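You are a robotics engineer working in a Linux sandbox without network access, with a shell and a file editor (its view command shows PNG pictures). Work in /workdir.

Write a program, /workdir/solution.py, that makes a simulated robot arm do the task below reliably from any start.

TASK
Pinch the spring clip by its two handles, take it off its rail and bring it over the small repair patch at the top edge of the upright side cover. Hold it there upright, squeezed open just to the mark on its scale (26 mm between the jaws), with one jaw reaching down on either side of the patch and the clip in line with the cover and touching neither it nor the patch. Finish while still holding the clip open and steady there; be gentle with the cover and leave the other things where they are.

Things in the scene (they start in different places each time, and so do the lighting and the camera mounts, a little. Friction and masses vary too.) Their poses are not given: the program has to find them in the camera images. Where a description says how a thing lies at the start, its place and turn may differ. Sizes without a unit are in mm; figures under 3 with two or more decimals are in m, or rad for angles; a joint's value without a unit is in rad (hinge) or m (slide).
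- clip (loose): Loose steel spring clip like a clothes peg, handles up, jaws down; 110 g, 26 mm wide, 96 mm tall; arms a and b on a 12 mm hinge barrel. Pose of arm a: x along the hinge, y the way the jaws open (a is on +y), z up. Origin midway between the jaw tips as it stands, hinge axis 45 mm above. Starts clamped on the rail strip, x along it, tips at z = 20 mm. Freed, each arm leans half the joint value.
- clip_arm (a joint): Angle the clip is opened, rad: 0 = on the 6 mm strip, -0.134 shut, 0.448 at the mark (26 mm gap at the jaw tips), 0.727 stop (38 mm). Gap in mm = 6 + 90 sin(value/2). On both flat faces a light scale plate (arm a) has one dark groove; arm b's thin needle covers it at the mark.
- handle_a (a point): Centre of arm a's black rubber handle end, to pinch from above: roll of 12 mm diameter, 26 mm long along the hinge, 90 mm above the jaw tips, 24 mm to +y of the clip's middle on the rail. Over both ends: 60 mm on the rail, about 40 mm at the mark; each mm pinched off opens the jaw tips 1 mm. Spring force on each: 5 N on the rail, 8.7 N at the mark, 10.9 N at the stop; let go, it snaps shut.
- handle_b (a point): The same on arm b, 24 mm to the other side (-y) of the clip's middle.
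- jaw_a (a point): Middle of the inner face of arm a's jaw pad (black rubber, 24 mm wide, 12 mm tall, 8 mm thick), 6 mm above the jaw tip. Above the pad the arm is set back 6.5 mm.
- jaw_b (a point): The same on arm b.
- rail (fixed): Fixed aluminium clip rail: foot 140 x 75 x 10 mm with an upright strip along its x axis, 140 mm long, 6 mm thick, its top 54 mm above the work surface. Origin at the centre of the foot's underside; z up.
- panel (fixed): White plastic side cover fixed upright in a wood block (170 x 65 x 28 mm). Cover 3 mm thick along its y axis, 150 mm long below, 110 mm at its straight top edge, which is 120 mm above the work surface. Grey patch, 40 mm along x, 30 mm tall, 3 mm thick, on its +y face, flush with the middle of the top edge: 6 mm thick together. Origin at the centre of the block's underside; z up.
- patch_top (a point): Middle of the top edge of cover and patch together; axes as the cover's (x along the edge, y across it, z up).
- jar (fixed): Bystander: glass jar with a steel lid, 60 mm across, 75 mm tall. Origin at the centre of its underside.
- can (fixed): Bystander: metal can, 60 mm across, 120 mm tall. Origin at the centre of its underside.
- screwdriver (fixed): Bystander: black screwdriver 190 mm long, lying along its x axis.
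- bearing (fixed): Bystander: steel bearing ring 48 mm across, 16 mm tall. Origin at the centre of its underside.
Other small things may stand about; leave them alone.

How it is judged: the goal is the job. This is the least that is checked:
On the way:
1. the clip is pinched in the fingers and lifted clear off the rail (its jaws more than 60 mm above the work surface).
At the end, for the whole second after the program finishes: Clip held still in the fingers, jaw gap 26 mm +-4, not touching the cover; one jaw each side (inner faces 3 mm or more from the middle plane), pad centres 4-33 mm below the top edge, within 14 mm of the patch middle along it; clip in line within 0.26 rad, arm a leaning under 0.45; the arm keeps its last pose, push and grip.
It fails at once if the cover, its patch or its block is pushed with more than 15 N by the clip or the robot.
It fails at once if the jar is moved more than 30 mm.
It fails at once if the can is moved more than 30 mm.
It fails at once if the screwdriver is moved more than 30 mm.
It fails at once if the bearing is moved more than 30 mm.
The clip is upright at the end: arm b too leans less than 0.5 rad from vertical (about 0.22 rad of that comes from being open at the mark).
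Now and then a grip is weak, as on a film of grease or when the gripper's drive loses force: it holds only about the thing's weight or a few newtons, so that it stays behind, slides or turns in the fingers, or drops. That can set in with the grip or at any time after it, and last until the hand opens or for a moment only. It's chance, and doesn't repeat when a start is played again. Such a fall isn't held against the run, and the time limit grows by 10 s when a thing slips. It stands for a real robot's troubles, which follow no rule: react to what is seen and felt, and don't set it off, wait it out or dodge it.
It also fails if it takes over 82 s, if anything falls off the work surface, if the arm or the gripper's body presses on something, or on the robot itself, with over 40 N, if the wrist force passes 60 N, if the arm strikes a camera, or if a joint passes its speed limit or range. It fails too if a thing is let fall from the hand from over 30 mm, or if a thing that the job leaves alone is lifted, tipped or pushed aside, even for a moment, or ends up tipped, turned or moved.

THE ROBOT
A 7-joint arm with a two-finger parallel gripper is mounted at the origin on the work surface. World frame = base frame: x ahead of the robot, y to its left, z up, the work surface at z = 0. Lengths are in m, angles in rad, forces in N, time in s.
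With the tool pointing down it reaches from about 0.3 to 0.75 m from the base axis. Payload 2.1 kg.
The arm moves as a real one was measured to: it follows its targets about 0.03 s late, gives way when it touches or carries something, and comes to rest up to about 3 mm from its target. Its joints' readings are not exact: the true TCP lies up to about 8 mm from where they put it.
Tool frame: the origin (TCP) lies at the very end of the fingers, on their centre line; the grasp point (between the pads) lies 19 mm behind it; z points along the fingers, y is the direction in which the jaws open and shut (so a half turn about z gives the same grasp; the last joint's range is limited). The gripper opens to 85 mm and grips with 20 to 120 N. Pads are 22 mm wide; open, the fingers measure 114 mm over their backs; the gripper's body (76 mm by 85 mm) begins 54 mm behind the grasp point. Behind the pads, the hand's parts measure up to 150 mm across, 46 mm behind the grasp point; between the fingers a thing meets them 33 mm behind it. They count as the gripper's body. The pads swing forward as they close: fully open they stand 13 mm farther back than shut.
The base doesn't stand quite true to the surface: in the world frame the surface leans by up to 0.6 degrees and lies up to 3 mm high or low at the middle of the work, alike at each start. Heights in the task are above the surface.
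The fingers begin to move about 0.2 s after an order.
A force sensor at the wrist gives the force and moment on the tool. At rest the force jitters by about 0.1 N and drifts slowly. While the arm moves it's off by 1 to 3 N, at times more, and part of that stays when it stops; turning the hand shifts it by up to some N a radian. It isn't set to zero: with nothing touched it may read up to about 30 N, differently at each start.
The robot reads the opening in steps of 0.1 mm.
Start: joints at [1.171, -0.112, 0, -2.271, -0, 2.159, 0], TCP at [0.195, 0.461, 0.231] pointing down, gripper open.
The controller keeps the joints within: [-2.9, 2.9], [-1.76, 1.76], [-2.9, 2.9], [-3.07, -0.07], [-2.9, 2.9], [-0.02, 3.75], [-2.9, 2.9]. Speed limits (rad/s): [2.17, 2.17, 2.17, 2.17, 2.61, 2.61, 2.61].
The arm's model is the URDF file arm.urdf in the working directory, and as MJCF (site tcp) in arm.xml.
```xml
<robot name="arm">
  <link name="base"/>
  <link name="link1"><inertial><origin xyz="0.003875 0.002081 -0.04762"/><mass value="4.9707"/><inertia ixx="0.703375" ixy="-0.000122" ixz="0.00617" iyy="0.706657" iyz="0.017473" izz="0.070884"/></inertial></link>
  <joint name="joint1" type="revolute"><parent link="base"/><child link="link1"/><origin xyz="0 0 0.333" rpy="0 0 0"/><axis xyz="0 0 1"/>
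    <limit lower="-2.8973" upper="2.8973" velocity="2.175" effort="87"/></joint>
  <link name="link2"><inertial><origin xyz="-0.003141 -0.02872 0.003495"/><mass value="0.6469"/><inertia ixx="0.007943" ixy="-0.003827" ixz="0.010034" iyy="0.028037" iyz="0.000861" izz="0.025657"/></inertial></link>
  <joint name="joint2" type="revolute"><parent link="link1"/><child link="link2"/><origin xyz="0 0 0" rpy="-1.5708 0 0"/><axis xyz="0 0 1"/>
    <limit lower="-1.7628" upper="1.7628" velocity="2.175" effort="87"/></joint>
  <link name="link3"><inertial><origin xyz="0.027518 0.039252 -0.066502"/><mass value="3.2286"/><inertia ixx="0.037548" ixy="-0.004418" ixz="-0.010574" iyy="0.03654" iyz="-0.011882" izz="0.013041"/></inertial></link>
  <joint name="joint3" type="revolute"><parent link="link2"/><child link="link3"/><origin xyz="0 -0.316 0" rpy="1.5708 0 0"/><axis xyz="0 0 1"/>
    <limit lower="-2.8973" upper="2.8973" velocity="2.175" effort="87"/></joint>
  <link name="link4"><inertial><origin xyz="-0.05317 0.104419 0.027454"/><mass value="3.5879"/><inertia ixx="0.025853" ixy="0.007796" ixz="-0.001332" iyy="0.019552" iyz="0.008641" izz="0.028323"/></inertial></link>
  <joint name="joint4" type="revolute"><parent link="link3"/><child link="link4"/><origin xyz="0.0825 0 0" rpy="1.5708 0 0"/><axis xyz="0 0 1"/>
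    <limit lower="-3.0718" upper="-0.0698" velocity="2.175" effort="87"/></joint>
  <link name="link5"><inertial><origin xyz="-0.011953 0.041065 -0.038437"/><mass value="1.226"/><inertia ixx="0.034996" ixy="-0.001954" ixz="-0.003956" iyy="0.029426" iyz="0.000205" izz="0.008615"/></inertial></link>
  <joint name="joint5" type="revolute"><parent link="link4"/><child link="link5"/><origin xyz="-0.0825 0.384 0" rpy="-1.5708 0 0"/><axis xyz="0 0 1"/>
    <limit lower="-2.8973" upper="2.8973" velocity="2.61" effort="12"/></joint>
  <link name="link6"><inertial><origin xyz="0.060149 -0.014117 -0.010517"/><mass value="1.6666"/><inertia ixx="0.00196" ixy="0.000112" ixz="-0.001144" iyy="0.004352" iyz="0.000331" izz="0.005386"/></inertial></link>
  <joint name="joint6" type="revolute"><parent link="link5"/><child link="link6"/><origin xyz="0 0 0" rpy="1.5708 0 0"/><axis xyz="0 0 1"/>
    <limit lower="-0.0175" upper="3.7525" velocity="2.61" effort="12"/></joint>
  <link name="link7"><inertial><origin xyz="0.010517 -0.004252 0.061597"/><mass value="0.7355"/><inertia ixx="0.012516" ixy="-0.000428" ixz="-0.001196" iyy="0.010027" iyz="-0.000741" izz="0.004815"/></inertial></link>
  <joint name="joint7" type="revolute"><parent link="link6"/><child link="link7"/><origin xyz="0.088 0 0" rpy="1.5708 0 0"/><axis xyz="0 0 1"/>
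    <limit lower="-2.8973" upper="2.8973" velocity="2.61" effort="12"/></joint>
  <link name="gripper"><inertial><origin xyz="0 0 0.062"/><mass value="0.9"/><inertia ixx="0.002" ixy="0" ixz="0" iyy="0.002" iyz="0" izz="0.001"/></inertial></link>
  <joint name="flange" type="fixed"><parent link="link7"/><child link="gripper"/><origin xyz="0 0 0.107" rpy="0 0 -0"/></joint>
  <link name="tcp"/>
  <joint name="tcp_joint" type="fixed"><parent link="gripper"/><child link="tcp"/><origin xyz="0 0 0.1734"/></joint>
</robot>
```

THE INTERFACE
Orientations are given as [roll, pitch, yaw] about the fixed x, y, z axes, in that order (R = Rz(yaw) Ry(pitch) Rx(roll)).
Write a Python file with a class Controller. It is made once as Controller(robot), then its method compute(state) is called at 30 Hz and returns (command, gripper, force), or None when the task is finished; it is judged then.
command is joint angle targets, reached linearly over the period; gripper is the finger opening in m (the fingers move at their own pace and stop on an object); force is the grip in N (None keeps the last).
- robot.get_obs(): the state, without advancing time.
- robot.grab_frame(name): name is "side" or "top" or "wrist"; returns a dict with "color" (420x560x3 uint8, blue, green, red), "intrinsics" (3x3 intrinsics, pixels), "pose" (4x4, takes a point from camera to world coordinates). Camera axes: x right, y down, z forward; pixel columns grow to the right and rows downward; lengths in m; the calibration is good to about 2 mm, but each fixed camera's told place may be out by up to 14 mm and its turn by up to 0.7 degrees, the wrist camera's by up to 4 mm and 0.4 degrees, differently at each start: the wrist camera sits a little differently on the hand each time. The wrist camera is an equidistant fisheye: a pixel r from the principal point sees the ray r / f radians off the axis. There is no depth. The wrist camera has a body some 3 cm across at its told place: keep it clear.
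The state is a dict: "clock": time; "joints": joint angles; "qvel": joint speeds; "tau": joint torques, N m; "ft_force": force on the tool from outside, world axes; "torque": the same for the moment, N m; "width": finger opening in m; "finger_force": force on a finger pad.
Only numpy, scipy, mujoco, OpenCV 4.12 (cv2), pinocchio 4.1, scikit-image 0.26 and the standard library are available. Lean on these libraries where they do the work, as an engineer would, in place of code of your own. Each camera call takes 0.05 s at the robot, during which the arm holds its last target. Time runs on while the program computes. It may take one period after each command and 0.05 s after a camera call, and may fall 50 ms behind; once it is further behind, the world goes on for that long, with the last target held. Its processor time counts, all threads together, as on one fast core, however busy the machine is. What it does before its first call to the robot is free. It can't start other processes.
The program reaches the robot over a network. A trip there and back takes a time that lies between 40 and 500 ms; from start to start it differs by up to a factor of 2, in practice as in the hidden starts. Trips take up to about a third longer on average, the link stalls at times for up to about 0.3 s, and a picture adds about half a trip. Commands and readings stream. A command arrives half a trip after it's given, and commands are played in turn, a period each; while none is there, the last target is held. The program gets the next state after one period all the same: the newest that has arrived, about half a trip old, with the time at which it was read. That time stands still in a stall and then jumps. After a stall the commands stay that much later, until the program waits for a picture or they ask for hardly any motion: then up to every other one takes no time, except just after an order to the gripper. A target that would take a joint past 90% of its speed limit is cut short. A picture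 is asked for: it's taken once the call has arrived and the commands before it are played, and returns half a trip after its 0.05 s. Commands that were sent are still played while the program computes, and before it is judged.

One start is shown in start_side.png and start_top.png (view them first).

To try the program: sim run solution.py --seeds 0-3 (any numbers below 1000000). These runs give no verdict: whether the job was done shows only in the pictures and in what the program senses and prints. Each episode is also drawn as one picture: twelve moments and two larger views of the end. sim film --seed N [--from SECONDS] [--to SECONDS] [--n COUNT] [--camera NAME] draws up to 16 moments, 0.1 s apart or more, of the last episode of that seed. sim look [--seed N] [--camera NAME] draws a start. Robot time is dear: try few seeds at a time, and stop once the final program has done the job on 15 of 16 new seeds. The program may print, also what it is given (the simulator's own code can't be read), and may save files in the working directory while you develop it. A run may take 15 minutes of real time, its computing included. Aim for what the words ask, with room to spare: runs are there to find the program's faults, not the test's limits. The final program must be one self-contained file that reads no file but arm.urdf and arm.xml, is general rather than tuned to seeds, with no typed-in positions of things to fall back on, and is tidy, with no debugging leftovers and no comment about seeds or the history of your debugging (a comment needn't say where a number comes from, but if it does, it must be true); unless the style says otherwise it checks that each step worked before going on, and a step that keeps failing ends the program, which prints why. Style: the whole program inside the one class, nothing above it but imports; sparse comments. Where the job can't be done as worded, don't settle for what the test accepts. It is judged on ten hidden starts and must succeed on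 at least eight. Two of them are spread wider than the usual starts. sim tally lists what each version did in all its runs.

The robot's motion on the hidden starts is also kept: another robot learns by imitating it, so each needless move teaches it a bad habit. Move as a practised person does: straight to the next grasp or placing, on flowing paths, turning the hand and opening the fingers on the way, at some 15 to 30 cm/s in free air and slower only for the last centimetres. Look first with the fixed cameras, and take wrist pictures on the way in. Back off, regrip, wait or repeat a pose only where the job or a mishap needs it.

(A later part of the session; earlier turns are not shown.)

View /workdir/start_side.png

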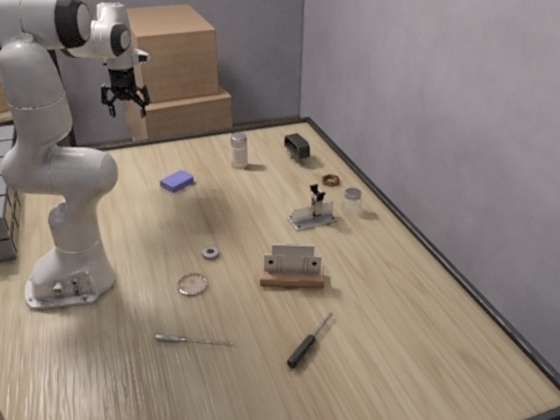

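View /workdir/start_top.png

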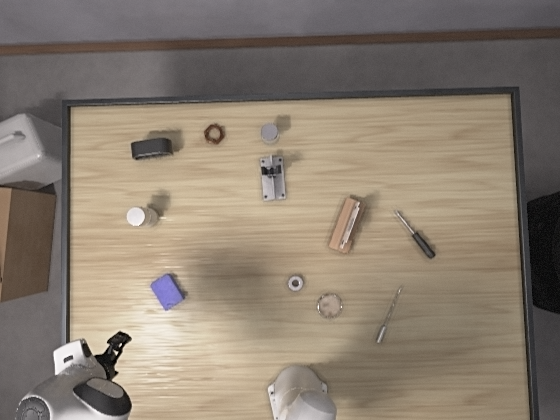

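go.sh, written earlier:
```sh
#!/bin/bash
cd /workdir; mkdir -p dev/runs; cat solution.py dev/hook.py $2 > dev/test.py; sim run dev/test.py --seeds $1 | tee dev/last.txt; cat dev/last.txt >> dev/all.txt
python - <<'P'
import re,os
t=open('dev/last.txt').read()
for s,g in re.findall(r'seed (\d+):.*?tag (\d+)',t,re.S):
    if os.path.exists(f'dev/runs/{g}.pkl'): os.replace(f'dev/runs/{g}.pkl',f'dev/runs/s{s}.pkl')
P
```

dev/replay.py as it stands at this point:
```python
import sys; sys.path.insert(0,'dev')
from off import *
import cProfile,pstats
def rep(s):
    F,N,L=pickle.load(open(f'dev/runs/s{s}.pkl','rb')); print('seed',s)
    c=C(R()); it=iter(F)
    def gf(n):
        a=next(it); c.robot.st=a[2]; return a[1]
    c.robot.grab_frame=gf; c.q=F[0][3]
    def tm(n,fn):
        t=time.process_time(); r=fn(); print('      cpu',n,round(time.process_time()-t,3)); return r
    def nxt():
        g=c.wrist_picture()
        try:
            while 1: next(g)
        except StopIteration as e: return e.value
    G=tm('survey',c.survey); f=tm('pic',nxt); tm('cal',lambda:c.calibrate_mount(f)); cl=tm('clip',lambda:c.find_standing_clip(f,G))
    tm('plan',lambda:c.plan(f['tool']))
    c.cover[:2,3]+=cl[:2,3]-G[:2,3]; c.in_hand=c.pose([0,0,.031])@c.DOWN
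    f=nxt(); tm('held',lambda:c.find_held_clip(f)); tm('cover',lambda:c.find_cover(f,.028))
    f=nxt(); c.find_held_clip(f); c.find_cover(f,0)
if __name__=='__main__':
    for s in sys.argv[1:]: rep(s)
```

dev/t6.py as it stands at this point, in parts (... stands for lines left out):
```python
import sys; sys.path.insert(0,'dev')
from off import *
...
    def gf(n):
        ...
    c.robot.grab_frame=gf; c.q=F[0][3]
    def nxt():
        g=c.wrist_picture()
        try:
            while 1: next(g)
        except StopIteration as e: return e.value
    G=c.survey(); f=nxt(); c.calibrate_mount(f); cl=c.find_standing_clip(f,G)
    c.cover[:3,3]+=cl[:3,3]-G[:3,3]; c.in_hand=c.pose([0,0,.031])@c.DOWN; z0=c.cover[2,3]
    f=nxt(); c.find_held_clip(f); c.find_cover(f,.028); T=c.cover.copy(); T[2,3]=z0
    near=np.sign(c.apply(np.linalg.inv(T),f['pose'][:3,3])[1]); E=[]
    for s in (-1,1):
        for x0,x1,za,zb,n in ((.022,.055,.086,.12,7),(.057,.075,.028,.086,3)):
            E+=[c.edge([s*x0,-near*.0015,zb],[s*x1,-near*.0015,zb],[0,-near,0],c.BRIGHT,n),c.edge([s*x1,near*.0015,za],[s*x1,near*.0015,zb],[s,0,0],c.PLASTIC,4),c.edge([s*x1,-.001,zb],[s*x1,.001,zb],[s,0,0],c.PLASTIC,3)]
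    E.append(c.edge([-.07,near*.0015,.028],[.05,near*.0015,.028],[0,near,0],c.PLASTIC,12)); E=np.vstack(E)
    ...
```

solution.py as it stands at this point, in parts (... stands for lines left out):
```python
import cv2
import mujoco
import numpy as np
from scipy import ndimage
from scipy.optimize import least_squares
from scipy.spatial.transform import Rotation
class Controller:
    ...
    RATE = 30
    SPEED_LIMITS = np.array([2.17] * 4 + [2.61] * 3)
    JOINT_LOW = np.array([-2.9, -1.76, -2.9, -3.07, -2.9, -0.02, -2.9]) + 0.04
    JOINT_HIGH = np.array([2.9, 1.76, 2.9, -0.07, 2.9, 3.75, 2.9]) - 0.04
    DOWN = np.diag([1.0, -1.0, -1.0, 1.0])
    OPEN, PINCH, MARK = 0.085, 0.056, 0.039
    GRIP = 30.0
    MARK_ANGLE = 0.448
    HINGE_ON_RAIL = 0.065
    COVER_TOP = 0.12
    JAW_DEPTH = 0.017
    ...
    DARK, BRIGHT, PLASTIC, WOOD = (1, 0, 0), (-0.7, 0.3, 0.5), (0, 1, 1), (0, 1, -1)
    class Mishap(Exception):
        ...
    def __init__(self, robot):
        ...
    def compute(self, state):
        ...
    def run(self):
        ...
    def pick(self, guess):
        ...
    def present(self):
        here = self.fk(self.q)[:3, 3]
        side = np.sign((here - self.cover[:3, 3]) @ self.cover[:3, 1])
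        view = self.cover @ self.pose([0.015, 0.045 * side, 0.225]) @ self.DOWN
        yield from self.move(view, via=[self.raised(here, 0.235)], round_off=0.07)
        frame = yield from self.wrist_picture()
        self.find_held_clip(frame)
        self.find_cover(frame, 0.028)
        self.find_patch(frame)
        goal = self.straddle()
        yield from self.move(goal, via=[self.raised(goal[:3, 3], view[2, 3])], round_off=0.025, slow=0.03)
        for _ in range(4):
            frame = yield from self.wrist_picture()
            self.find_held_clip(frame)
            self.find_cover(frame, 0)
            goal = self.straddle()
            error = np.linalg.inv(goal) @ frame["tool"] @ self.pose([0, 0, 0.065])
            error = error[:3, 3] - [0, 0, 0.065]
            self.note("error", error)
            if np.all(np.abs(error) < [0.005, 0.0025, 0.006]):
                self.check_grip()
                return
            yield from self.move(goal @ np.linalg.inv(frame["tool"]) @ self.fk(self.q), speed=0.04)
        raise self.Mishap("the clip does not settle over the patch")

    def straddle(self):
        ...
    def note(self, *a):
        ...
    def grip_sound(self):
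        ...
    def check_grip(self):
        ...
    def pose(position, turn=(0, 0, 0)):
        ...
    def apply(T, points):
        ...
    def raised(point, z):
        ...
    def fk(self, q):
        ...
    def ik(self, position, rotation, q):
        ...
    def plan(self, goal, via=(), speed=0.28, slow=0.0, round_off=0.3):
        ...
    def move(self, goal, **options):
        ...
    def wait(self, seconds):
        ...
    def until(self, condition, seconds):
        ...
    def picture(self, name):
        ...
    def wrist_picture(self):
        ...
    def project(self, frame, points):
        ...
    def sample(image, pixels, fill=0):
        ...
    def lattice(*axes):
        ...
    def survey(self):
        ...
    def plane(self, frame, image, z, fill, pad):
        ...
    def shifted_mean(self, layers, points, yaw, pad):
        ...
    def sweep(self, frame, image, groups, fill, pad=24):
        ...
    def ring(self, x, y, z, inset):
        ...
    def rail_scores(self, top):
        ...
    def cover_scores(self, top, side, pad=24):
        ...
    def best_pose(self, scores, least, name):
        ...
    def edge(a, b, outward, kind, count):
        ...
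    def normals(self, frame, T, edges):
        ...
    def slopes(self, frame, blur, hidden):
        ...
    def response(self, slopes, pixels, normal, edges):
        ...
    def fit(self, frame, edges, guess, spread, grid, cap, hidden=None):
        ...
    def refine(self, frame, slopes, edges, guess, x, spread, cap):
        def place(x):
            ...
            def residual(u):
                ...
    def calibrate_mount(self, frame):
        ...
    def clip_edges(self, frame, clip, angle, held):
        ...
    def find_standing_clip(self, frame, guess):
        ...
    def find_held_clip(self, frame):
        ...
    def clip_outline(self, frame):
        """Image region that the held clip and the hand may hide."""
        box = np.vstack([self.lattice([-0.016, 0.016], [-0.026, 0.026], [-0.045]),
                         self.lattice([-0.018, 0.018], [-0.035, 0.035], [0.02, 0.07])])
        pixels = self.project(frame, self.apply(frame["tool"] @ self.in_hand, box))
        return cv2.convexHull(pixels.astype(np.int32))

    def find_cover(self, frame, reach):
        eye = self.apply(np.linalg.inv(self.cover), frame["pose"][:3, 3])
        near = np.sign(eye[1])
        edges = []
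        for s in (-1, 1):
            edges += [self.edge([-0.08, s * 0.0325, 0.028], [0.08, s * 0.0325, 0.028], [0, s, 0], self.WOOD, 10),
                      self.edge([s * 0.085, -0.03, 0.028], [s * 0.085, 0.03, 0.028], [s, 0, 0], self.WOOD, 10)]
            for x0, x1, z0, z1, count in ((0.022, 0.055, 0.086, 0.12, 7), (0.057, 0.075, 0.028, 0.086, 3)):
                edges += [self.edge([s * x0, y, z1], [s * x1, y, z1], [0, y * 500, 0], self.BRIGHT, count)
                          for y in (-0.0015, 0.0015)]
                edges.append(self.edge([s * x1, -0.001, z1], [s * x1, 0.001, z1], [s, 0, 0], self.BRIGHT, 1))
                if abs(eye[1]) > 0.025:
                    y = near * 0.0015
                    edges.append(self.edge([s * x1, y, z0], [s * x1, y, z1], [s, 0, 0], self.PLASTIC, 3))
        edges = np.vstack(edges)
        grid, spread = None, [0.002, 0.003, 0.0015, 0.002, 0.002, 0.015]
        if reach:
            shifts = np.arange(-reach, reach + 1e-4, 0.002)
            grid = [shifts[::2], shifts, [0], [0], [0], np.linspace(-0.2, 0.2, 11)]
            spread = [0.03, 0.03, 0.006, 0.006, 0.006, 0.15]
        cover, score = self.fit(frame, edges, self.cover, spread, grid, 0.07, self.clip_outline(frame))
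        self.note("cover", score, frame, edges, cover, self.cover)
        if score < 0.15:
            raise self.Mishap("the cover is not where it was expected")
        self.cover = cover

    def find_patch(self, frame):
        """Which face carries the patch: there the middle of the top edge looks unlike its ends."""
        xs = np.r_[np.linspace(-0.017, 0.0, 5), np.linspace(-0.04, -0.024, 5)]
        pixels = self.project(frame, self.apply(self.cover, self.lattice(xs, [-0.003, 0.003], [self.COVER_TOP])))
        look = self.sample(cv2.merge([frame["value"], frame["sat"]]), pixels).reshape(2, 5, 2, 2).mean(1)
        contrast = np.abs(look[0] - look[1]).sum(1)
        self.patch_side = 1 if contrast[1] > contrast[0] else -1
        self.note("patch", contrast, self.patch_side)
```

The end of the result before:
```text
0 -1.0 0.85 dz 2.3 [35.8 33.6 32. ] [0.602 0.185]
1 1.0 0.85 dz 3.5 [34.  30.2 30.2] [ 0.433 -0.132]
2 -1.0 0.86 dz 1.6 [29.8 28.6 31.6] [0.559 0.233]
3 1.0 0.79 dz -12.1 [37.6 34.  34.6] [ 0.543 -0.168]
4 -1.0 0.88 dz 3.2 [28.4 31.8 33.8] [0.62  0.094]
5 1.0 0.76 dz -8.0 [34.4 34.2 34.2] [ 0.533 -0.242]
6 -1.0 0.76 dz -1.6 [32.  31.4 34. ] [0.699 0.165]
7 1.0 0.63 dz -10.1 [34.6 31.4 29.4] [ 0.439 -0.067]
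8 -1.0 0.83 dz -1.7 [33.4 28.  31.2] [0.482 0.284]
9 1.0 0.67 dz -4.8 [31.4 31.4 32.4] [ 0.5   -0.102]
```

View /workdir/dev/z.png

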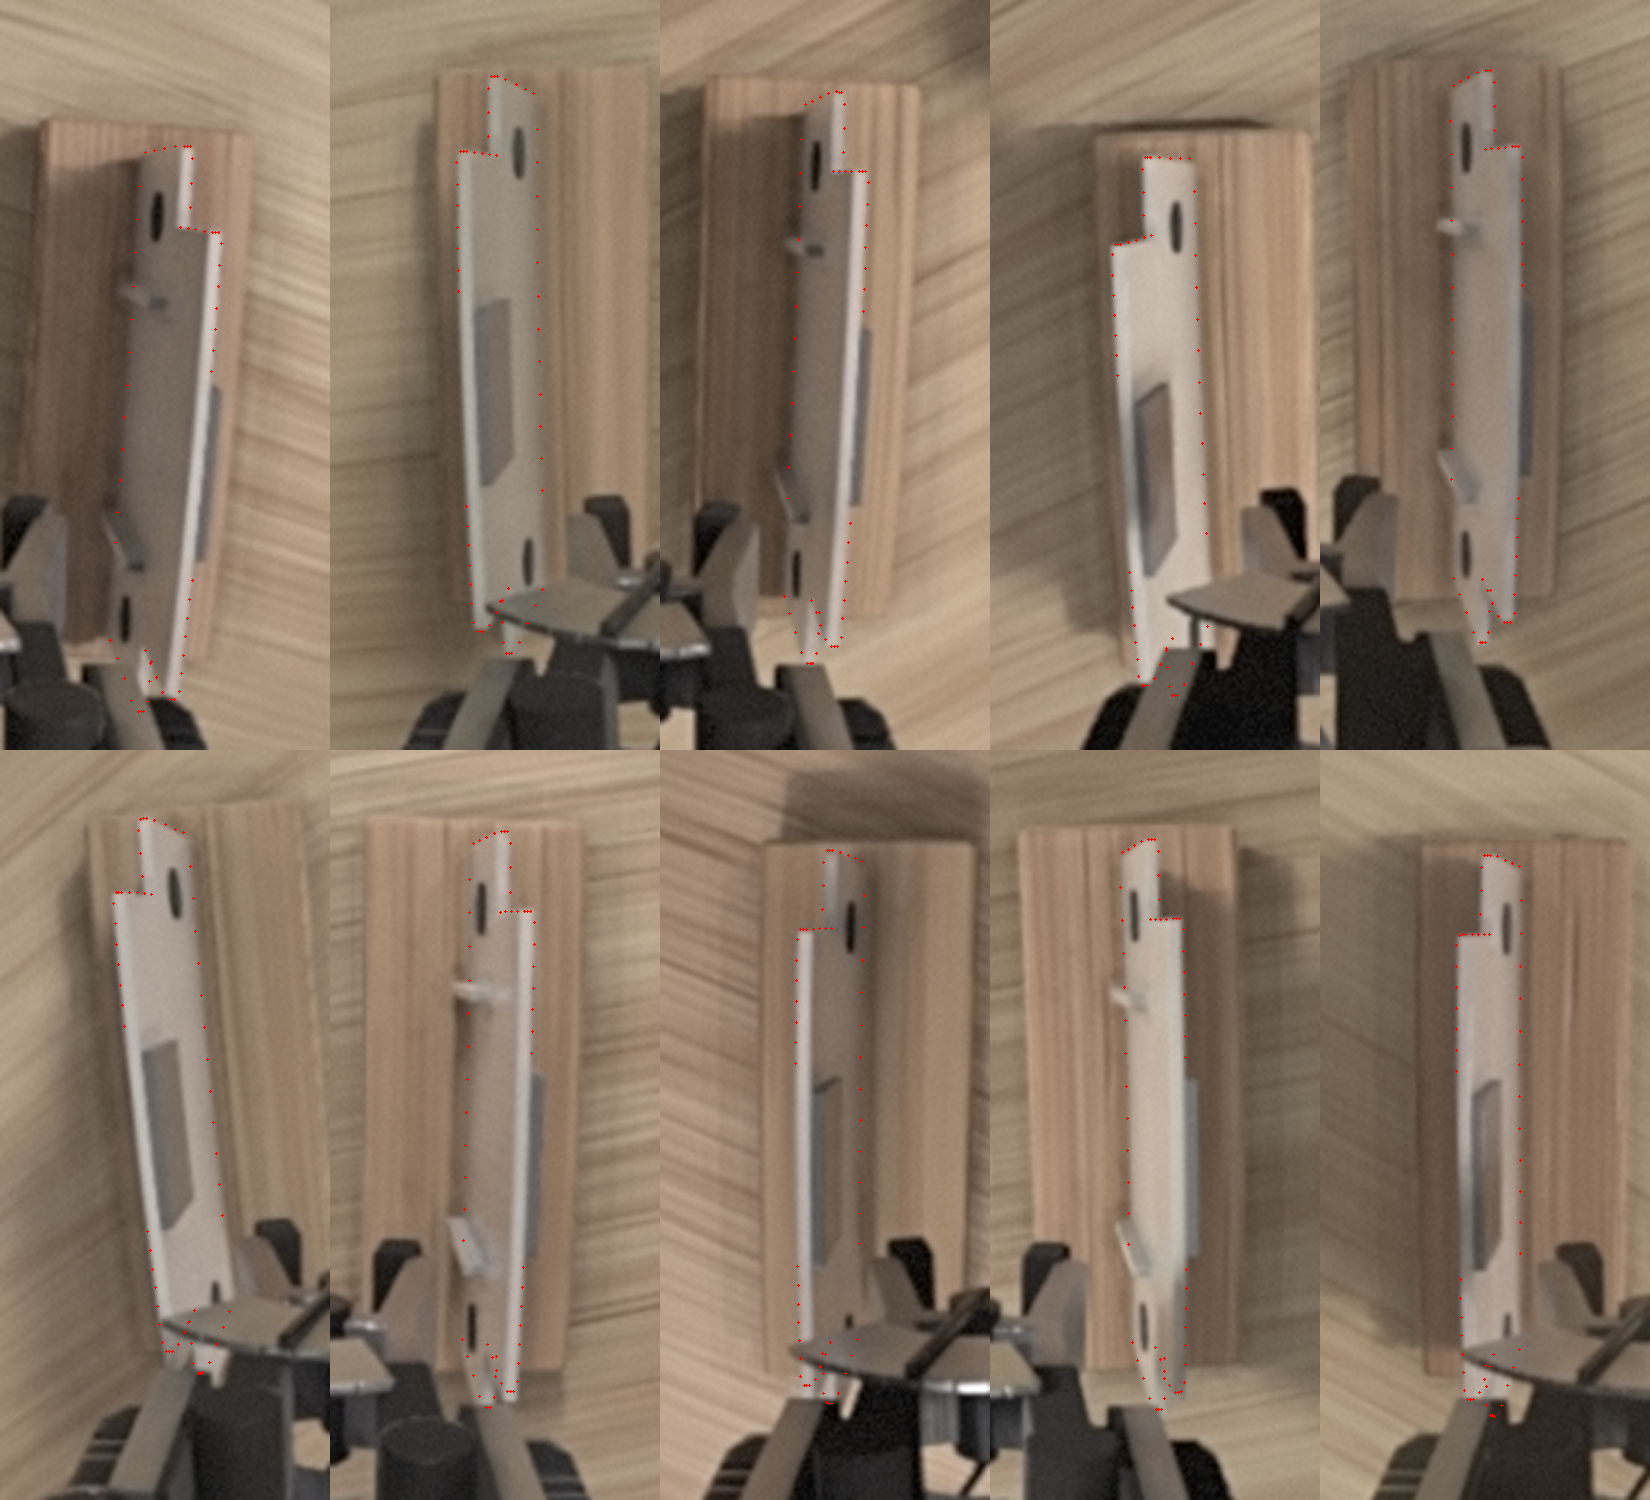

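```bash
cd /workdir; python - <<'E'
s=open('solution.py').read()
a=s.index("    def find_cover("); b=s.index("    def find_patch")
s=s[:a]+'''    def cover_edges(self, frame):
        """The cover's outline: its silhouette when seen from aside, else both rims of its top."""
        aside = self.apply(np.linalg.inv(self.cover), frame["pose"][:3, 3])[1]
        oblique = abs(aside) > 0.02
        edges = []
        for y in [np.copysign(0.0015, aside)] if oblique else [-0.0015, 0.0015]:
            edges.append(self.edge([-0.072, y, 0.028], [0.06, y, 0.028], [0, y * 500, 0], self.PLASTIC, 10))
            for s in (-1, 1):
                for x0, x1, z0, z1, count in ((0.022, 0.055, 0.086, 0.12, 8), (0.057, 0.075, 0.028, 0.086, 3)):
                    edges += [self.edge([s * x0, -y, z1], [s * x1, -y, z1], [0, -y * 500, 0], self.BRIGHT, count),
                              self.edge([s * x1, -0.001, z1], [s * x1, 0.001, z1], [s, 0, 0], self.PLASTIC, 2)]
                    if oblique:
                        edges.append(self.edge([s * x1, y, z0], [s * x1, y, z1], [s, 0, 0], self.PLASTIC, 4))
        return np.vstack(edges)

    def fit_cover(self, frame, spread, grid):
        edges, hidden = self.cover_edges(frame), self.clip_outline(frame)
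        pixels = self.project(frame, self.apply(self.cover, edges[:, 0]))
        edges = edges[[cv2.pointPolygonTest(hidden, tuple(p), False) < 0 for p in pixels]]
        cover, score = self.fit(frame, edges, self.cover, spread, grid, 0.07, hidden)
        self.note("cover", score, frame, edges, cover, self.cover)
        if score < 0.25:
            raise self.Mishap("the cover is not where it was expected")
        self.cover = cover

    def find_cover(self, frame):
        block = [self.edge([-0.08, s * 0.032, 0.028], [0.08, s * 0.032, 0.028], [0, s, 0], self.WOOD, 6) for s in (-1, 1)]
        block += [self.edge([s * 0.0845, -0.03, 0.028], [s * 0.0845, 0.03, 0.028], [s, 0, 0], self.WOOD, 6) for s in (-1, 1)]
        shifts = np.arange(-0.03, 0.0301, 0.002)
        grid = [shifts[1::2], shifts, [0], [0], [0], np.linspace(-0.2, 0.2, 11)]
        edges = np.vstack(block + [self.cover_edges(frame)])
        guess = self.cover
        self.cover, score = self.fit(frame, edges, self.cover, [0.03, 0.03, 0.001, 0.002, 0.002, 0.15], grid, 0.07,
                                 self.clip_outline(frame))
        self.note("rough", score, frame, edges[:12], self.cover, guess)
        grid = [np.linspace(-0.004, 0.004, 9), np.linspace(-0.002, 0.002, 5), np.linspace(-0.006, 0.006, 5), [0], [0], [0]]
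        self.fit_cover(frame, [0.005, 0.005, 0.002, 0.003, 0.003, 0.03], grid)

    def track_cover(self, frame):
        grid = [[0], np.linspace(-0.012, 0.012, 25), [0], [0], [0], np.linspace(-0.03, 0.03, 3)]
        self.fit_cover(frame, [0.002, 0.005, 0.0007, 0.002, 0.002, 0.01], grid)

'''+s[b:]
s=s.replace("self.find_cover(frame, 0.028)","self.find_cover(frame)").replace("self.find_cover(frame, 0)","self.track_cover(frame)")
s=s.replace("self.pose([0.015, 0.045 * side, 0.225])","self.pose([0.035, 0.05 * side, 0.225])")
open('solution.py','w').write(s)
s=open('dev/replay.py').read()
s=s.replace("c.find_cover(f,.028)","c.find_cover(f)").replace("c.find_cover(f,0)","c.track_cover(f)").replace("c.cover[:2,3]+=cl[:2,3]-G[:2,3]","c.cover[:3,3]+=cl[:3,3]-G[:3,3]")
s=s.replace("c.track_cover(f)","c.track_cover(f); sc,f,e,T,_=c.last; I=cv2.resize(f['color'][70:340,230:320],None,fx=4,fy=4,interpolation=cv2.INTER_CUBIC); [cv2.circle(I,tuple(((p-[230,70]+.5)*4-.5).round().astype(int).tolist()),1,(0,0,255),-1) for p in c.project(f,c.apply(T,c.cover_edges(f)[:,0]))]; return I")
s=s.replace("    for s in sys.argv[1:]: rep(s)","    o=[rep(s) for s in sys.argv[1:]]; cv2.imwrite('dev/z.png',np.vstack([np.hstack(o[:len(o)//2]),np.hstack(o[len(o)//2:])]))")
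open('dev/replay.py','w').write(s)
E
python dev/replay.py 0 1 2 3 4 5 6 7 8 9| grep -E "seed|rough|^   cover.*abs"
```

View /workdir/dev/z.png

```text
seed 0
   rough 0.48 [ 7.1 11.9 -0.1] [-0.001 -0.002 -0.04 ] abs [601.1 185.1  -0.5]
   cover 0.96 [-0.2 -0.4  0.1] [-0.002 -0.002 -0.005] abs [601.1 184.7  -0.4]
   cover 0.85 [-0.7  0.2  0.1] [-0.001 -0.    -0.   ] abs [600.3 184.7  -0.3]
seed 1
   rough 0.50 [-11.   -5.1   0.4] [ 0.    -0.001 -0.015] abs [ 431.7 -132.7   -1. ]
   cover 0.93 [ 0.1 -0.3 -0.9] [ 0.    -0.002 -0.002] abs [ 431.8 -133.    -1.9]
   cover 0.74 [-0.8 -0.8 -0.1] [-0.003 -0.001  0.   ] abs [ 430.8 -133.7   -2. ]
seed 2
   rough 0.50 [-8.2  3.2 -1.3] [ 0.002 -0.001 -0.011] abs [559.1 233.3  -1.6]
   cover 0.92 [ 0.   0.5 -1.5] [ 0.003 -0.002 -0.002] abs [559.4 233.7  -3.1]
   cover 0.73 [-0.7 -2.6 -0.1] [ 0.002 -0.001 -0.009] abs [557.5 231.9  -3.2]
seed 3
   rough 0.48 [11.5 -9.7  0.2] [0.001 0.001 0.007] abs [ 543.5 -165.7   -2.6]
   cover 0.97 [ 0.6  0.2 -0.6] [ 0.002 -0.002  0.004] abs [ 544.1 -165.7   -3.2]
   cover 0.91 [-0.8 -0.2  0. ] [-0.002 -0.    -0.003] abs [ 543.3 -165.6   -3.1]
seed 4
   rough 0.53 [-10.5   8.5   0. ] [0.001 0.    0.029] abs [620.   94.9   0.1]
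   cover 0.92 [ 0.3  0.2 -0.8] [ 0.001 -0.001 -0.002] abs [620.3  95.   -0.8]
   cover 0.78 [-0.7 -0.9 -0. ] [ 0.    -0.    -0.001] abs [619.4  94.4  -0.8]
seed 5
   rough 0.44 [-7.4 -4.2  0.9] [0.001 0.    0.075] abs [ 534.1 -241.5   -2. ]
   cover 0.94 [0.3 0.2 0.3] [ 0.002 -0.002 -0.001] abs [ 534.5 -241.5   -1.7]
   cover 0.79 [-0.6 -0.5  0. ] [-0.002 -0.    -0.001] abs [ 533.7 -241.6   -1.6]
seed 6
   rough 0.47 [-6.3  0.7 -0.2] [ 0.002 -0.     0.014] abs [699.4 164.9  -1.9]
   cover 0.84 [ 0.4  0.1 -1.3] [ 0.002 -0.001 -0.005] abs [699.9 165.   -3.2]
   cover 0.83 [-0.7 -1.4  0. ] [-0.002 -0.    -0.003] abs [698.9 163.8  -3.2]
seed 7
   rough 0.42 [-3.6  2.9  0.4] [ 0.001 -0.    -0.035] abs [438.8 -65.1  -1.8]
   cover 0.76 [-0.3 -0.8  0.2] [-0.002  0.    -0.01 ] abs [438.8 -65.9  -1.6]
   cover 0.82 [-0.5 -1.  -0. ] [-0.004 -0.    -0.002] abs [438.7 -67.   -1.6]
seed 8
   rough 0.55 [-5.6  1.1 -0.9] [ 0.003 -0.001  0.047] abs [482.3 284.2  -2.4]
   cover 0.95 [ 0.1  0.3 -0.9] [ 0.002 -0.001  0.003] abs [482.4 284.4  -3.4]
   cover 0.88 [-0.9 -2.7 -0.2] [ 0.002 -0.001 -0.009] abs [481.1 281.9  -3.5]
seed 9
   rough 0.52 [-2.3  3.  -0.7] [ 0.    -0.    -0.025] abs [ 499.2 -102.2   -0.9]
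   cover 0.95 [ 0.2 -0.2 -0.6] [-0.    -0.001 -0.   ] abs [ 499.4 -102.3   -1.6]
   cover 0.92 [-0.9  0.5  0.1] [-0.001 -0.     0.003] abs [ 498.4 -102.3   -1.5]
```

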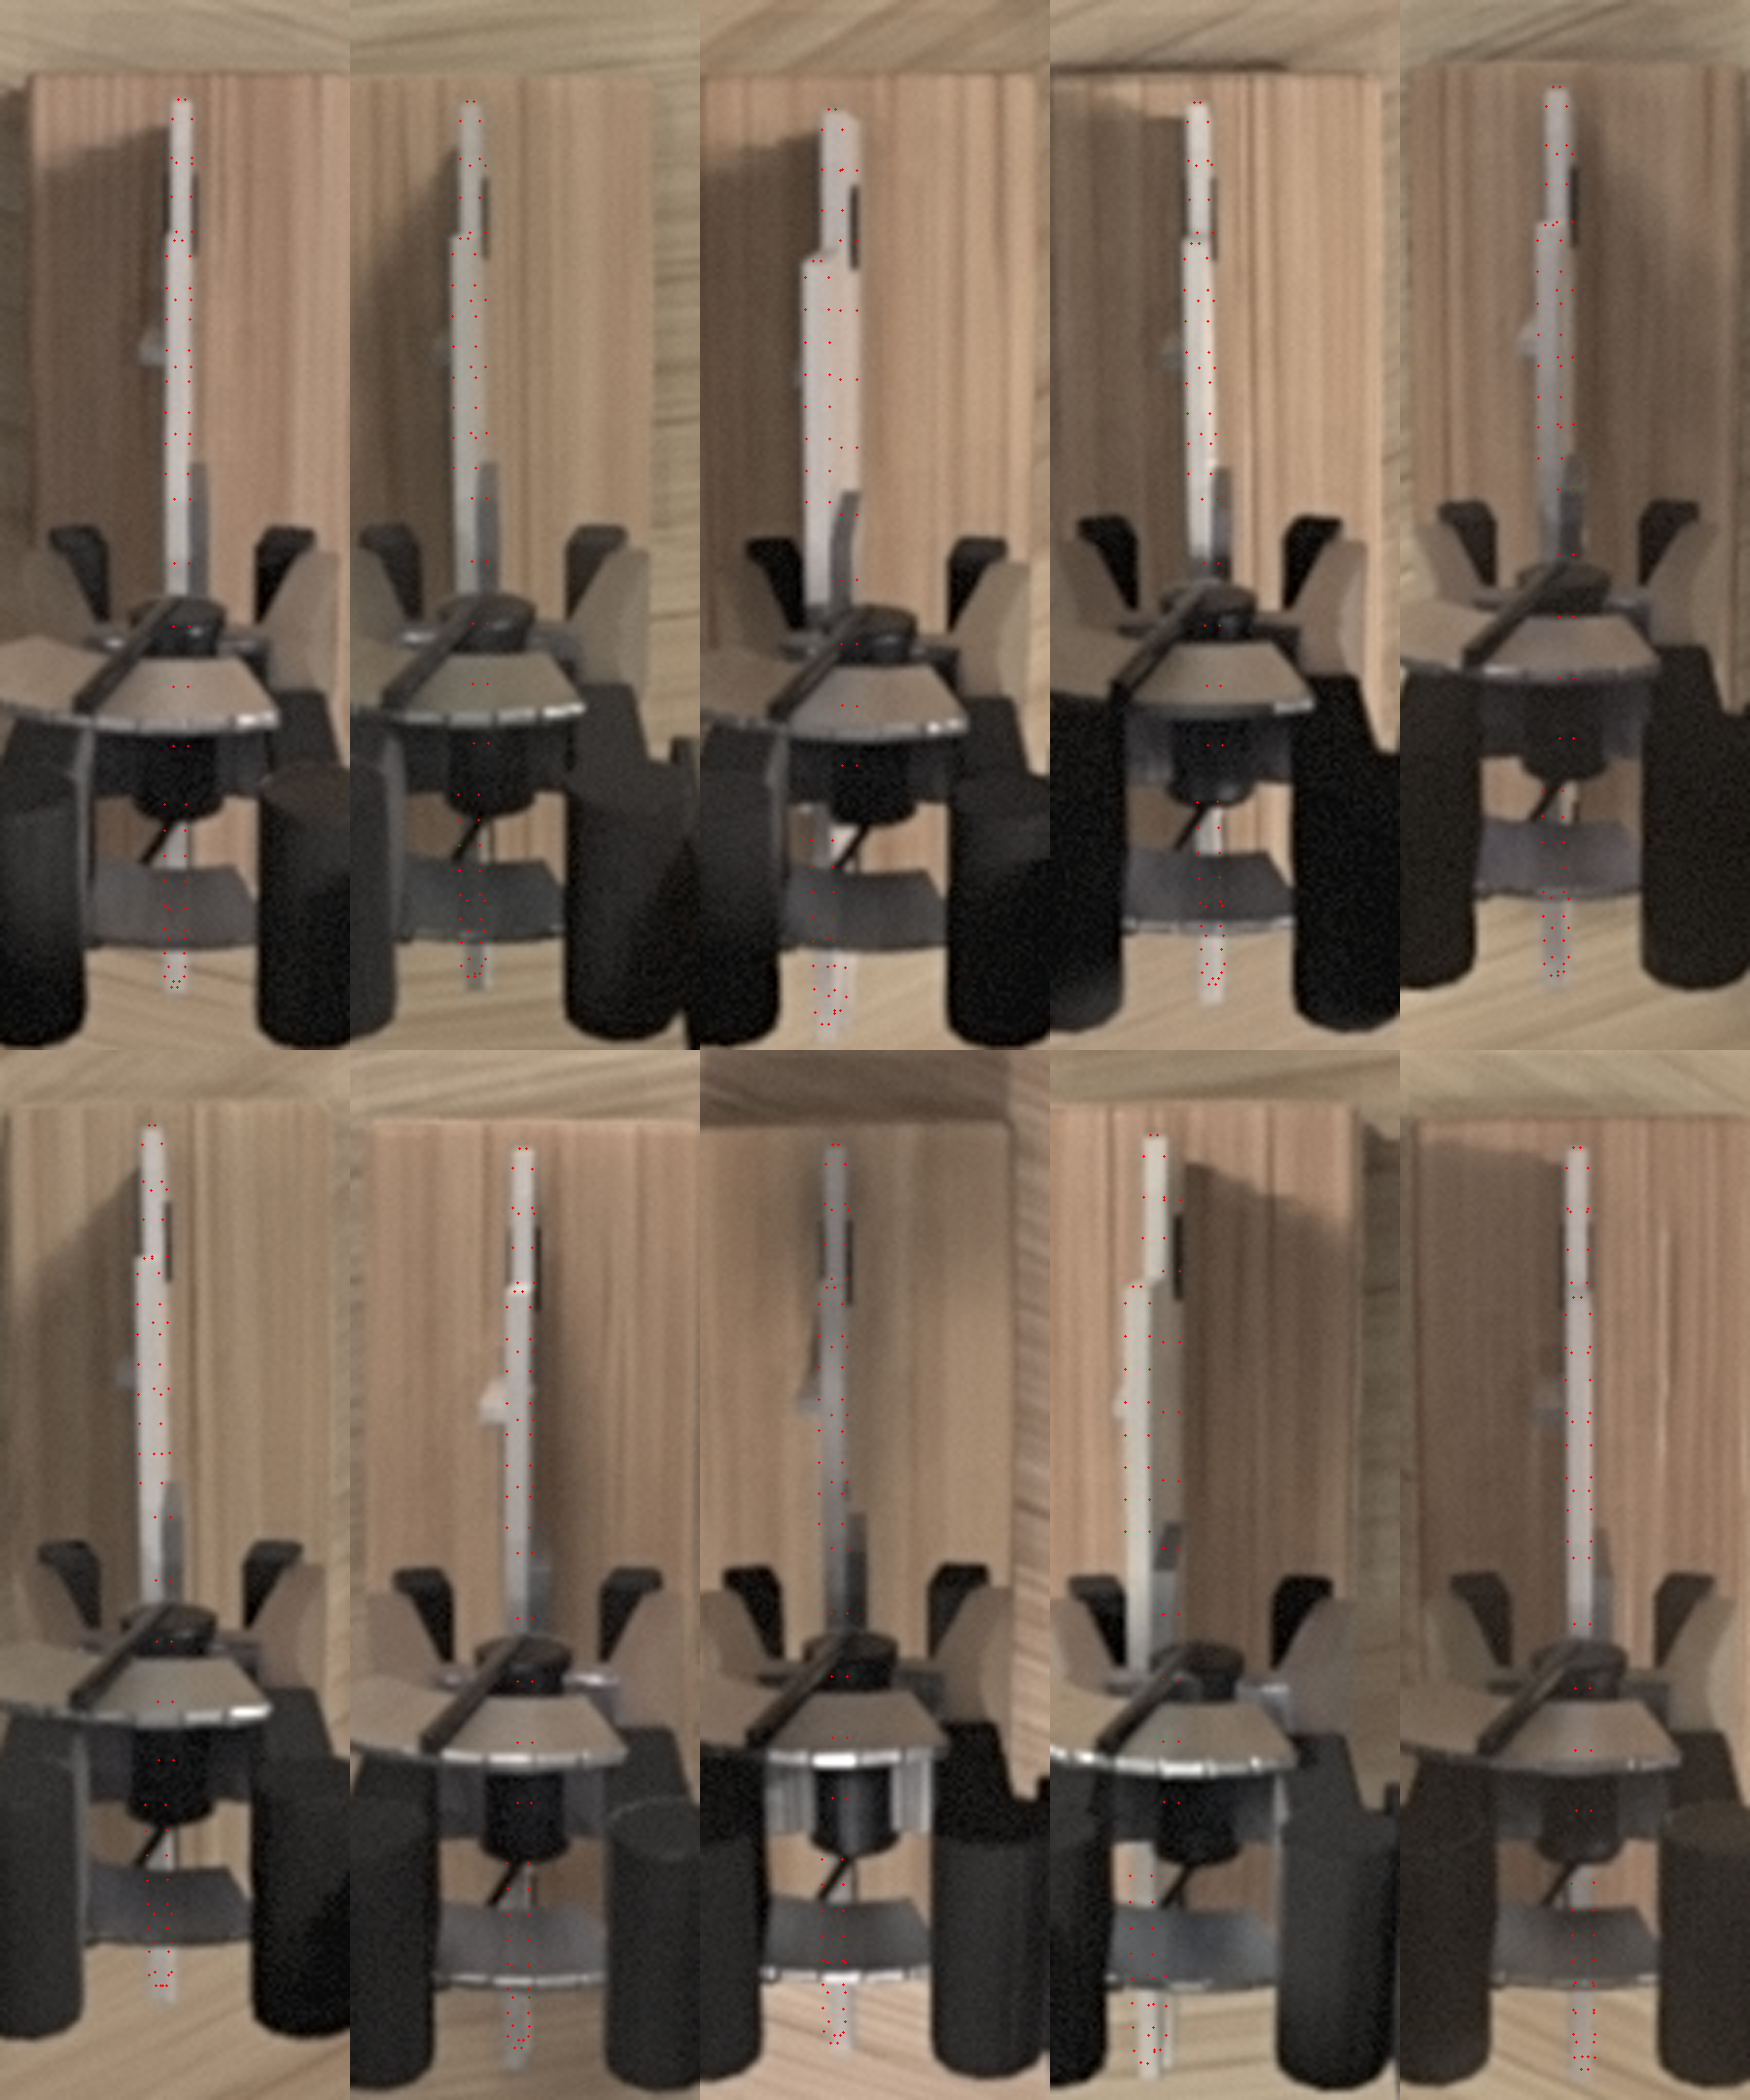

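```bash
cd /workdir; cat > dev/touch.py <<'E'

_B2=Controller
class Controller(_B2):
    def run(s):
        yield from super().run()
        T=s.fk(s.q); s.holding=False
        for d in ([0,1,0],[0,-1,0],[0,0,1]):
            yield from s.wait(.8); f0=s.state['ft_force'].copy(); p0=s.fk(s.state['joints'])[:3,3]; d=np.array(d); w=T[:3,:3]@d
            for i in range(200):
                P=T@s.pose(d*i*.00012); s.q=s.ik(P[:3,3],P[:3,:3],s.q); yield
                if -(s.state['ft_force']-f0)@w>1.0 or abs(s.state['finger_force']-8.45)>.4: break
            print('touch',d,round((s.fk(s.state['joints'])[:3,3]-p0)@w*1e3,1),s.state['ft_force']-f0)
            yield from s.move(T,speed=.03)
E
cat > dev/mis.py <<'E'

_B2=Controller
class Controller(_B2):
    def run(s):
        yield from super().run()
        if not s.grip_sound():
            yield from s.wait(3)
            for n in ('wrist','top','side'): s.picture(n)
E
dev/go.sh 10-11 dev/touch.py; dev/go.sh 12-23 dev/mis.py | grep -vE "drawn|pads|rail|tag|printed|patch \["
```

```text
seed 10: ran (31.67 s, 0.58 s of it while the program computed)
  peaks (forces smoothed over 0.04 s; joint_speed as a share of its limit): {'wrist_N': 5.43, 'joint_speed': 0.46}
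  printed:
    tag 745056127
    1.4 rail 0.69270426
    1.4 cover 1.4044256
    6.3 pads 0.85 [ 3.3  2.6 -1.6] [0.001 0.001 0.002]
    6.3 clip 0.96 [14.7 -5.4 -1. ] [-0.001 -0.014 -0.034]
    12.4 held 0.88 [-3.4  1.   3. ] [ 0.004 -0.03  -0.002]
    12.4 rough 0.60 [0.6 4.4 0.7] [-0.002 -0.001 -0.009]
    12.4 cover 0.93 [ 0.1 -0.4  0.3] [-0.003 -0.001 -0.001]
    12.4 patch [0.038 0.849] 1
    14.9 held 0.89 [-0.8 -0.6  0.7] [-0.    -0.004 -0.003]
    14.9 cover 0.73 [-0.7  0.5  0. ] [-0.003 -0.    -0.001]
    14.9 error [-0.001  0.001  0.001]
    Done: the clip is held open at the mark astride the patch.
    touch [0 1 0] 6.3 [-0.635  0.958 -0.059]
    touch [ 0 -1  0] 7.5 [ 0.591 -0.867  0.253]
    touch [0 0 1] 11.9 [-0.138 -0.119  1.048]
    end 29.6417 0.0391 9.51438769698143 cpu [1.84, 0.39, 0.05, 0.41, 0.34]
seed 11: ran (29.21 s, 0.72 s of it while the program computed)
  peaks (forces smoothed over 0.04 s; joint_speed as a share of its limit): {'wrist_N': 5.91, 'joint_speed': 0.37}
  printed:
    tag 868544073
    1.1 rail 0.6082263
    1.1 cover 1.547452
    5.5 pads 0.89 [ 4.5 -1.1 -1.4] [-0.     0.001 -0.001]
    5.5 clip 0.91 [16.9  8.  -1.1] [ 0.    -0.013  0.031]
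    11.9 held 0.93 [-4.  -0.   2.9] [ 0.006 -0.036  0.005]
    11.9 rough 0.63 [ 2.9  8.2 -0.8] [ 0.005 -0.001  0.071]
    11.9 cover 0.89 [-0.1  0.4 -1.7] [ 0.003 -0.001 -0.   ]
    11.9 patch [0.057 1.008] 1
    14.2 held 0.91 [-0.5 -0.   0.7] [ 0.001 -0.004  0.002]
    14.2 cover 0.78 [-0.5 -2.7 -0. ] [ 0.001 -0.    -0.005]
    14.2 error [ 0.001 -0.002  0.   ]
    Done: the clip is held open at the mark astride the patch.
    touch [0 1 0] 8.5 [ 1.054  0.806 -0.755]
    touch [ 0 -1  0] 6.0 [-0.639 -0.971  0.359]
    touch [0 0 1] 8.5 [-0.204 -0.725  1.287]
    end 27.45 0.0391 9.209110736846924 cpu [2.06, 0.32, 0.46, 0.33]
seed 10 drawn, picture: /workdir/pics/film_16_10.png
seed 11 drawn, picture: /workdir/pics/film_16_11.png
2 run
seed 12: ran (14.63 s, 0.61 s of it while the program computed)
  peaks (forces smoothed over 0.04 s; joint_speed as a share of its limit): {'wrist_N': 4.37, 'joint_speed': 0.41}
    1.4 cover 1.8554136
    5.2 clip 0.94 [ 12.1 -12.5  -1.1] [-0.001 -0.012 -0.054]
    10.4 held 0.95 [-3.6  0.1  2.7] [ 0.001 -0.033  0.002]
    10.4 rough 0.59 [-1.4 -6.7  1. ] [ 0.003 -0.002 -0.06 ]
    10.4 cover 0.96 [0.  0.3 0.3] [ 0.003 -0.002  0.004]
    12.9 held 0.94 [-0.3  0.   0.4] [-0.001 -0.002  0.   ]
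    12.9 cover 0.97 [-0.4 -1.  -0. ] [-0.    -0.     0.003]
    12.9 error [-0.001 -0.     0.001]
    Done: the clip is held open at the mark astride the patch.
    end 12.0833 0.039215 8.464309573173523 cpu [1.36, 0.32, 0.49, 0.35]
seed 13: ran (15.13 s, 0.81 s of it while the program computed)
  peaks (forces smoothed over 0.04 s; joint_speed as a share of its limit): {'wrist_N': 2.97, 'joint_speed': 0.28}
    1.4 cover 1.2439051
    5.0 clip 0.91 [ -5.  -16.8  -1.8] [ 0.    -0.009  0.008]
    11.0 held 0.96 [-2.5 -0.   2.9] [-0.001 -0.026  0.002]
    11.0 rough 0.54 [-2.8 -0.7  0.5] [ 0.003 -0.     0.023]
    11.0 cover 0.96 [0.3 0.6 1. ] [ 0.004 -0.001  0.002]
    13.4 held 0.94 [-0.2 -0.1 -0.1] [ 0.001 -0.002  0.002]
    13.4 cover 0.84 [-0.2 -0.8  0. ] [-0.002 -0.    -0.002]
    13.4 error [-0.     0.     0.002]
    Done: the clip is held open at the mark astride the patch.
    end 12.5583 0.039215 8.463351130485535 cpu [1.47, 0.35, 0.49, 0.36]
seed 14: ran (13.62 s, 0.72 s of it while the program computed)
  peaks (forces smoothed over 0.04 s; joint_speed as a share of its limit): {'wrist_N': 3.12, 'joint_speed': 0.26}
    1.1 cover 1.1363754
    4.0 clip 0.88 [  8.6 -15.1  -1.4] [-0.001 -0.008 -0.036]
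    9.7 held 0.93 [-2.9 -0.   1.7] [-0.004 -0.028 -0.003]
    9.7 rough 0.62 [-3.1 -3.2  0. ] [-0.    -0.001 -0.158]
    9.7 cover 0.88 [ 0.2 -0.5  1.1] [-0.003 -0.001 -0.009]
    11.9 held 0.90 [-0.2  0.2  0.3] [ 0.    -0.002  0.002]
    11.9 cover 0.89 [-0.4  0.3 -0.1] [-0.002 -0.    -0.   ]
    11.9 error [-0.     0.     0.001]
    Done: the clip is held open at the mark astride the patch.
    end 11.2167 0.039215 8.47342237830162 cpu [1.42, 0.3, 0.37, 0.26]
seed 15: ran (15.18 s, 0.57 s of it while the program computed)
  peaks (forces smoothed over 0.04 s; joint_speed as a share of its limit): {'wrist_N': 6.85, 'joint_speed': 0.33}
    1.3 cover 1.2628973
    5.5 clip 0.86 [ 8.8 -5.9  0.5] [-0.    -0.003 -0.075]
    11.2 held 0.96 [-3.4  0.2  1.2] [ 0.007 -0.038  0.003]
    11.2 rough 0.51 [12.3 -0.8 -0.5] [ 0.002  0.    -0.081]
    11.2 cover 0.88 [ 0.5  0.2 -1.3] [ 0.002 -0.002 -0.003]
    13.5 held 0.94 [-0.5 -0.1  0.6] [ 0.    -0.003  0.   ]
    13.5 cover 0.92 [-1.3 -1.3 -0.2] [-0.002 -0.001 -0.011]
    13.5 error [0.001 0.    0.001]
    Done: the clip is held open at the mark astride the patch.
    end 12.7583 0.039215 8.454996943473816 cpu [1.02, 0.33, 0.36, 0.33]
seed 16: ran (13.85 s, 0.81 s of it while the program computed)
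  peaks (forces smoothed over 0.04 s; joint_speed as a share of its limit): {'wrist_N': 4.2, 'joint_speed': 0.27}
    1.0 cover 1.3614347
    3.5 clip 0.87 [22.4  2.5 -0.8] [-0.001 -0.01  -0.069]
    8.8 held 0.76 [-4.5 -2.9 -0.7] [-0.006 -0.024 -0.005]
    8.8 rough 0.54 [-9.3 -4.5  0.2] [ 0.    -0.001 -0.004]
    8.8 cover 0.94 [-0.1 -0.4 -0.7] [-0.001 -0.001  0.001]
    11.1 held 0.75 [0.8 2.8 2.4] [ 0.014 -0.006  0.005]
    11.1 cover 0.92 [-1.2  0.4 -0.1] [-0.002 -0.     0.005]
    11.1 error [ 0.002 -0.004 -0.001]
    12.2 held 0.83 [-0.   0.3 -0.4] [-0.005 -0.    -0.002]
    12.2 cover 0.91 [-0.1  0.  -0.1] [-0.002 -0.     0.004]
    12.2 error [0.001 0.    0.   ]
    Done: the clip is held open at the mark astride the patch.
    end 11.6167 0.039215 8.456820845603943 cpu [0.26, 0.29, 0.38, 0.3, 0.29]
seed 17: ran (14.68 s, 0.74 s of it while the program computed)
  peaks (forces smoothed over 0.04 s; joint_speed as a share of its limit): {'wrist_N': 3.95, 'joint_speed': 0.31}
    1.0 cover 1.2809184
    5.2 clip 0.91 [ 23.3 -18.3  -0.6] [-0.001 -0.011  0.023]
    10.8 held 0.86 [-3.7 -0.1  2.4] [ 0.001 -0.03   0.001]
    10.8 rough 0.65 [-8.  10.7 -0.1] [ 0.002 -0.002  0.024]
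    10.8 cover 0.90 [ 0.1 -0.1  0.6] [ 0.001 -0.002 -0.002]
    13.1 held 0.86 [-0.4 -0.1  0.6] [ 0.004 -0.003  0.002]
    13.1 cover 0.83 [-1.3 -0.6  0. ] [-0.002 -0.    -0.004]
    13.1 error [0.    0.001 0.001]
    Done: the clip is held open at the mark astride the patch.
    end 12.4417 0.039215 8.45617800951004 cpu [1.53, 0.26, 0.42, 0.25]
seed 18: ran (14.15 s, 0.72 s of it while the program computed)
  peaks (forces smoothed over 0.04 s; joint_speed as a share of its limit): {'wrist_N': 6.46, 'joint_speed': 0.4}
    1.0 cover 1.4118345
    4.9 clip 0.94 [ 9.2 -4.1 -0.1] [ 0.001 -0.011  0.016]
    10.3 held 0.91 [-3.6  0.3  3.1] [-0.001 -0.033  0.004]
    10.3 rough 0.56 [-0.7 -6.4 -0.7] [-0.001 -0.    -0.022]
    10.3 cover 0.92 [ 0.2 -0.6 -1.6] [-0.002 -0.002 -0.001]
    12.6 held 0.84 [ 0.4 -0.  -0.6] [0.    0.005 0.002]
    12.6 cover 0.87 [-0.8  0.4  0.1] [-0.002  0.     0.002]
    12.6 error [-0.     0.001  0.002]
    Done: the clip is held open at the mark astride the patch.
    end 11.9167 0.039215 8.46389964222908 cpu [1.1, 0.25, 0.42, 0.3]
seed 19: ran (13.15 s, 0.62 s of it while the program computed)
  peaks (forces smoothed over 0.04 s; joint_speed as a share of its limit): {'wrist_N': 5.66, 'joint_speed': 0.47}
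    1.0 cover 1.5553329
    4.4 clip 0.93 [  3.1 -13.8  -1.4] [-0.    -0.007 -0.014]
    9.3 held 0.91 [-2.8 -0.   2.9] [ 0.011 -0.025 -0.002]
    9.3 rough 0.54 [-3.5  0.1 -0. ] [ 0.001 -0.     0.036]
    9.3 cover 0.94 [ 0.1 -0.1 -0.4] [ 0.    -0.001  0.001]
    11.6 held 0.93 [-0.4  0.1  0.6] [ 0.    -0.005  0.002]
    11.6 cover 0.96 [-0.3 -0.4 -0.1] [-0.002 -0.    -0.003]
    11.6 error [-0.001 -0.001  0.001]
    Done: the clip is held open at the mark astride the patch.
    end 10.9833 0.039215 8.459630012512207 cpu [1.54, 0.29, 0.43, 0.3]
seed 20: ran (14.63 s, 0.64 s of it while the program computed)
  peaks (forces smoothed over 0.04 s; joint_speed as a share of its limit): {'wrist_N': 5.35, 'joint_speed': 0.34}
    1.4 cover 1.5422194
    4.7 clip 0.88 [14.1  8.8 -1.1] [-0.    -0.012 -0.012]
    10.4 held 0.89 [-3.6  0.3  2.2] [ 0.003 -0.033 -0.002]
    10.4 rough 0.56 [-0.9 -1.5 -0.4] [-0.001 -0.001 -0.052]
    10.4 cover 0.85 [-0.5 -1.2 -2.4] [-0.005 -0.002 -0.   ]
    12.9 held 0.84 [-0.5  0.1  0.8] [-0.001 -0.004 -0.001]
    12.9 cover 0.82 [-1.7  0.6  0. ] [-0.003 -0.     0.006]
    12.9 error [ 0.001 -0.     0.   ]
    Done: the clip is held open at the mark astride the patch.
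    end 11.9833 0.039215 8.462640792131424 cpu [0.31, 0.25, 0.59, 0.36]
seed 21: ran (14.71 s, 0.52 s of it while the program computed)
  peaks (forces smoothed over 0.04 s; joint_speed as a share of its limit): {'wrist_N': 3.15, 'joint_speed': 0.33}
    1.0 cover 1.0737395
    5.1 clip 0.94 [  8.6 -20.   -1.3] [-0.001 -0.011 -0.048]
    10.9 held 0.92 [-3.6 -0.1  3.6] [ 0.004 -0.03   0.008]
    10.9 rough 0.58 [-5.4  1.4  0.3] [ 0.004 -0.001  0.158]
    10.9 cover 0.82 [0.  0.4 0.7] [ 0.005 -0.001  0.001]
    13.0 held 0.92 [-0.1 -0.1  0.3] [ 0.001 -0.002  0.002]
    13.0 cover 0.64 [-0.2 -1.6 -0. ] [-0.001 -0.    -0.002]
    13.0 error [ 0.001 -0.     0.001]
    Done: the clip is held open at the mark astride the patch.
    end 12.4417 0.039215 8.471729457378387 cpu [0.37, 0.35, 0.37, 0.38]
seed 22: ran (13.82 s, 0.48 s of it while the program computed)
  peaks (forces smoothed over 0.04 s; joint_speed as a share of its limit): {'wrist_N': 3.31, 'joint_speed': 0.43}
    0.9 cover 1.0903289
    3.8 clip 0.91 [10.5  1.9 -2.2] [-0.001 -0.01   0.03 ]
    10.2 held 0.93 [-3.9 -0.1  3.4] [ 0.003 -0.028  0.001]
    10.2 rough 0.48 [19.  -3.  -0.2] [-0.003 -0.001 -0.037]
    10.2 cover 0.95 [-0.1  0.  -1.4] [-0.004 -0.001  0.015]
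    12.2 held 0.90 [-0.7  0.1  1. ] [-0.001 -0.005 -0.   ]
    12.2 cover 0.79 [-1.1  0.7 -0. ] [-0.003 -0.     0.001]
    12.2 error [ 0. -0.  0.]
    Done: the clip is held open at the mark astride the patch.
    end 11.6833 0.039215 8.456089049577713 cpu [0.32, 0.3, 0.43, 0.36]
seed 23: ran (15.12 s, 0.75 s of it while the program computed)
  peaks (forces smoothed over 0.04 s; joint_speed as a share of its limit): {'wrist_N': 3.36, 'joint_speed': 0.35}
    1.0 cover 1.5964108
    5.2 clip 0.96 [10.6  2.4 -1. ] [-0.    -0.016 -0.018]
    11.1 held 0.88 [-4.7  0.1  3.9] [ 0.006 -0.038  0.   ]
    11.1 rough 0.65 [-6.   7.5  1.3] [ 0.003 -0.002  0.081]
    11.1 cover 0.84 [0.  0.  0.8] [ 0.002 -0.002 -0.001]
    13.4 held 0.88 [-0.5 -0.   0.7] [-0.001 -0.005 -0.002]
    13.4 cover 0.81 [-1.  -0.5 -0.1] [-0.002 -0.001 -0.004]
    13.4 error [0.001 0.001 0.001]
    Done: the clip is held open at the mark astride the patch.
    end 12.6167 0.039215 8.455706387758255 cpu [1.54, 0.31, 0.06, 0.39, 0.4]
12 run
```

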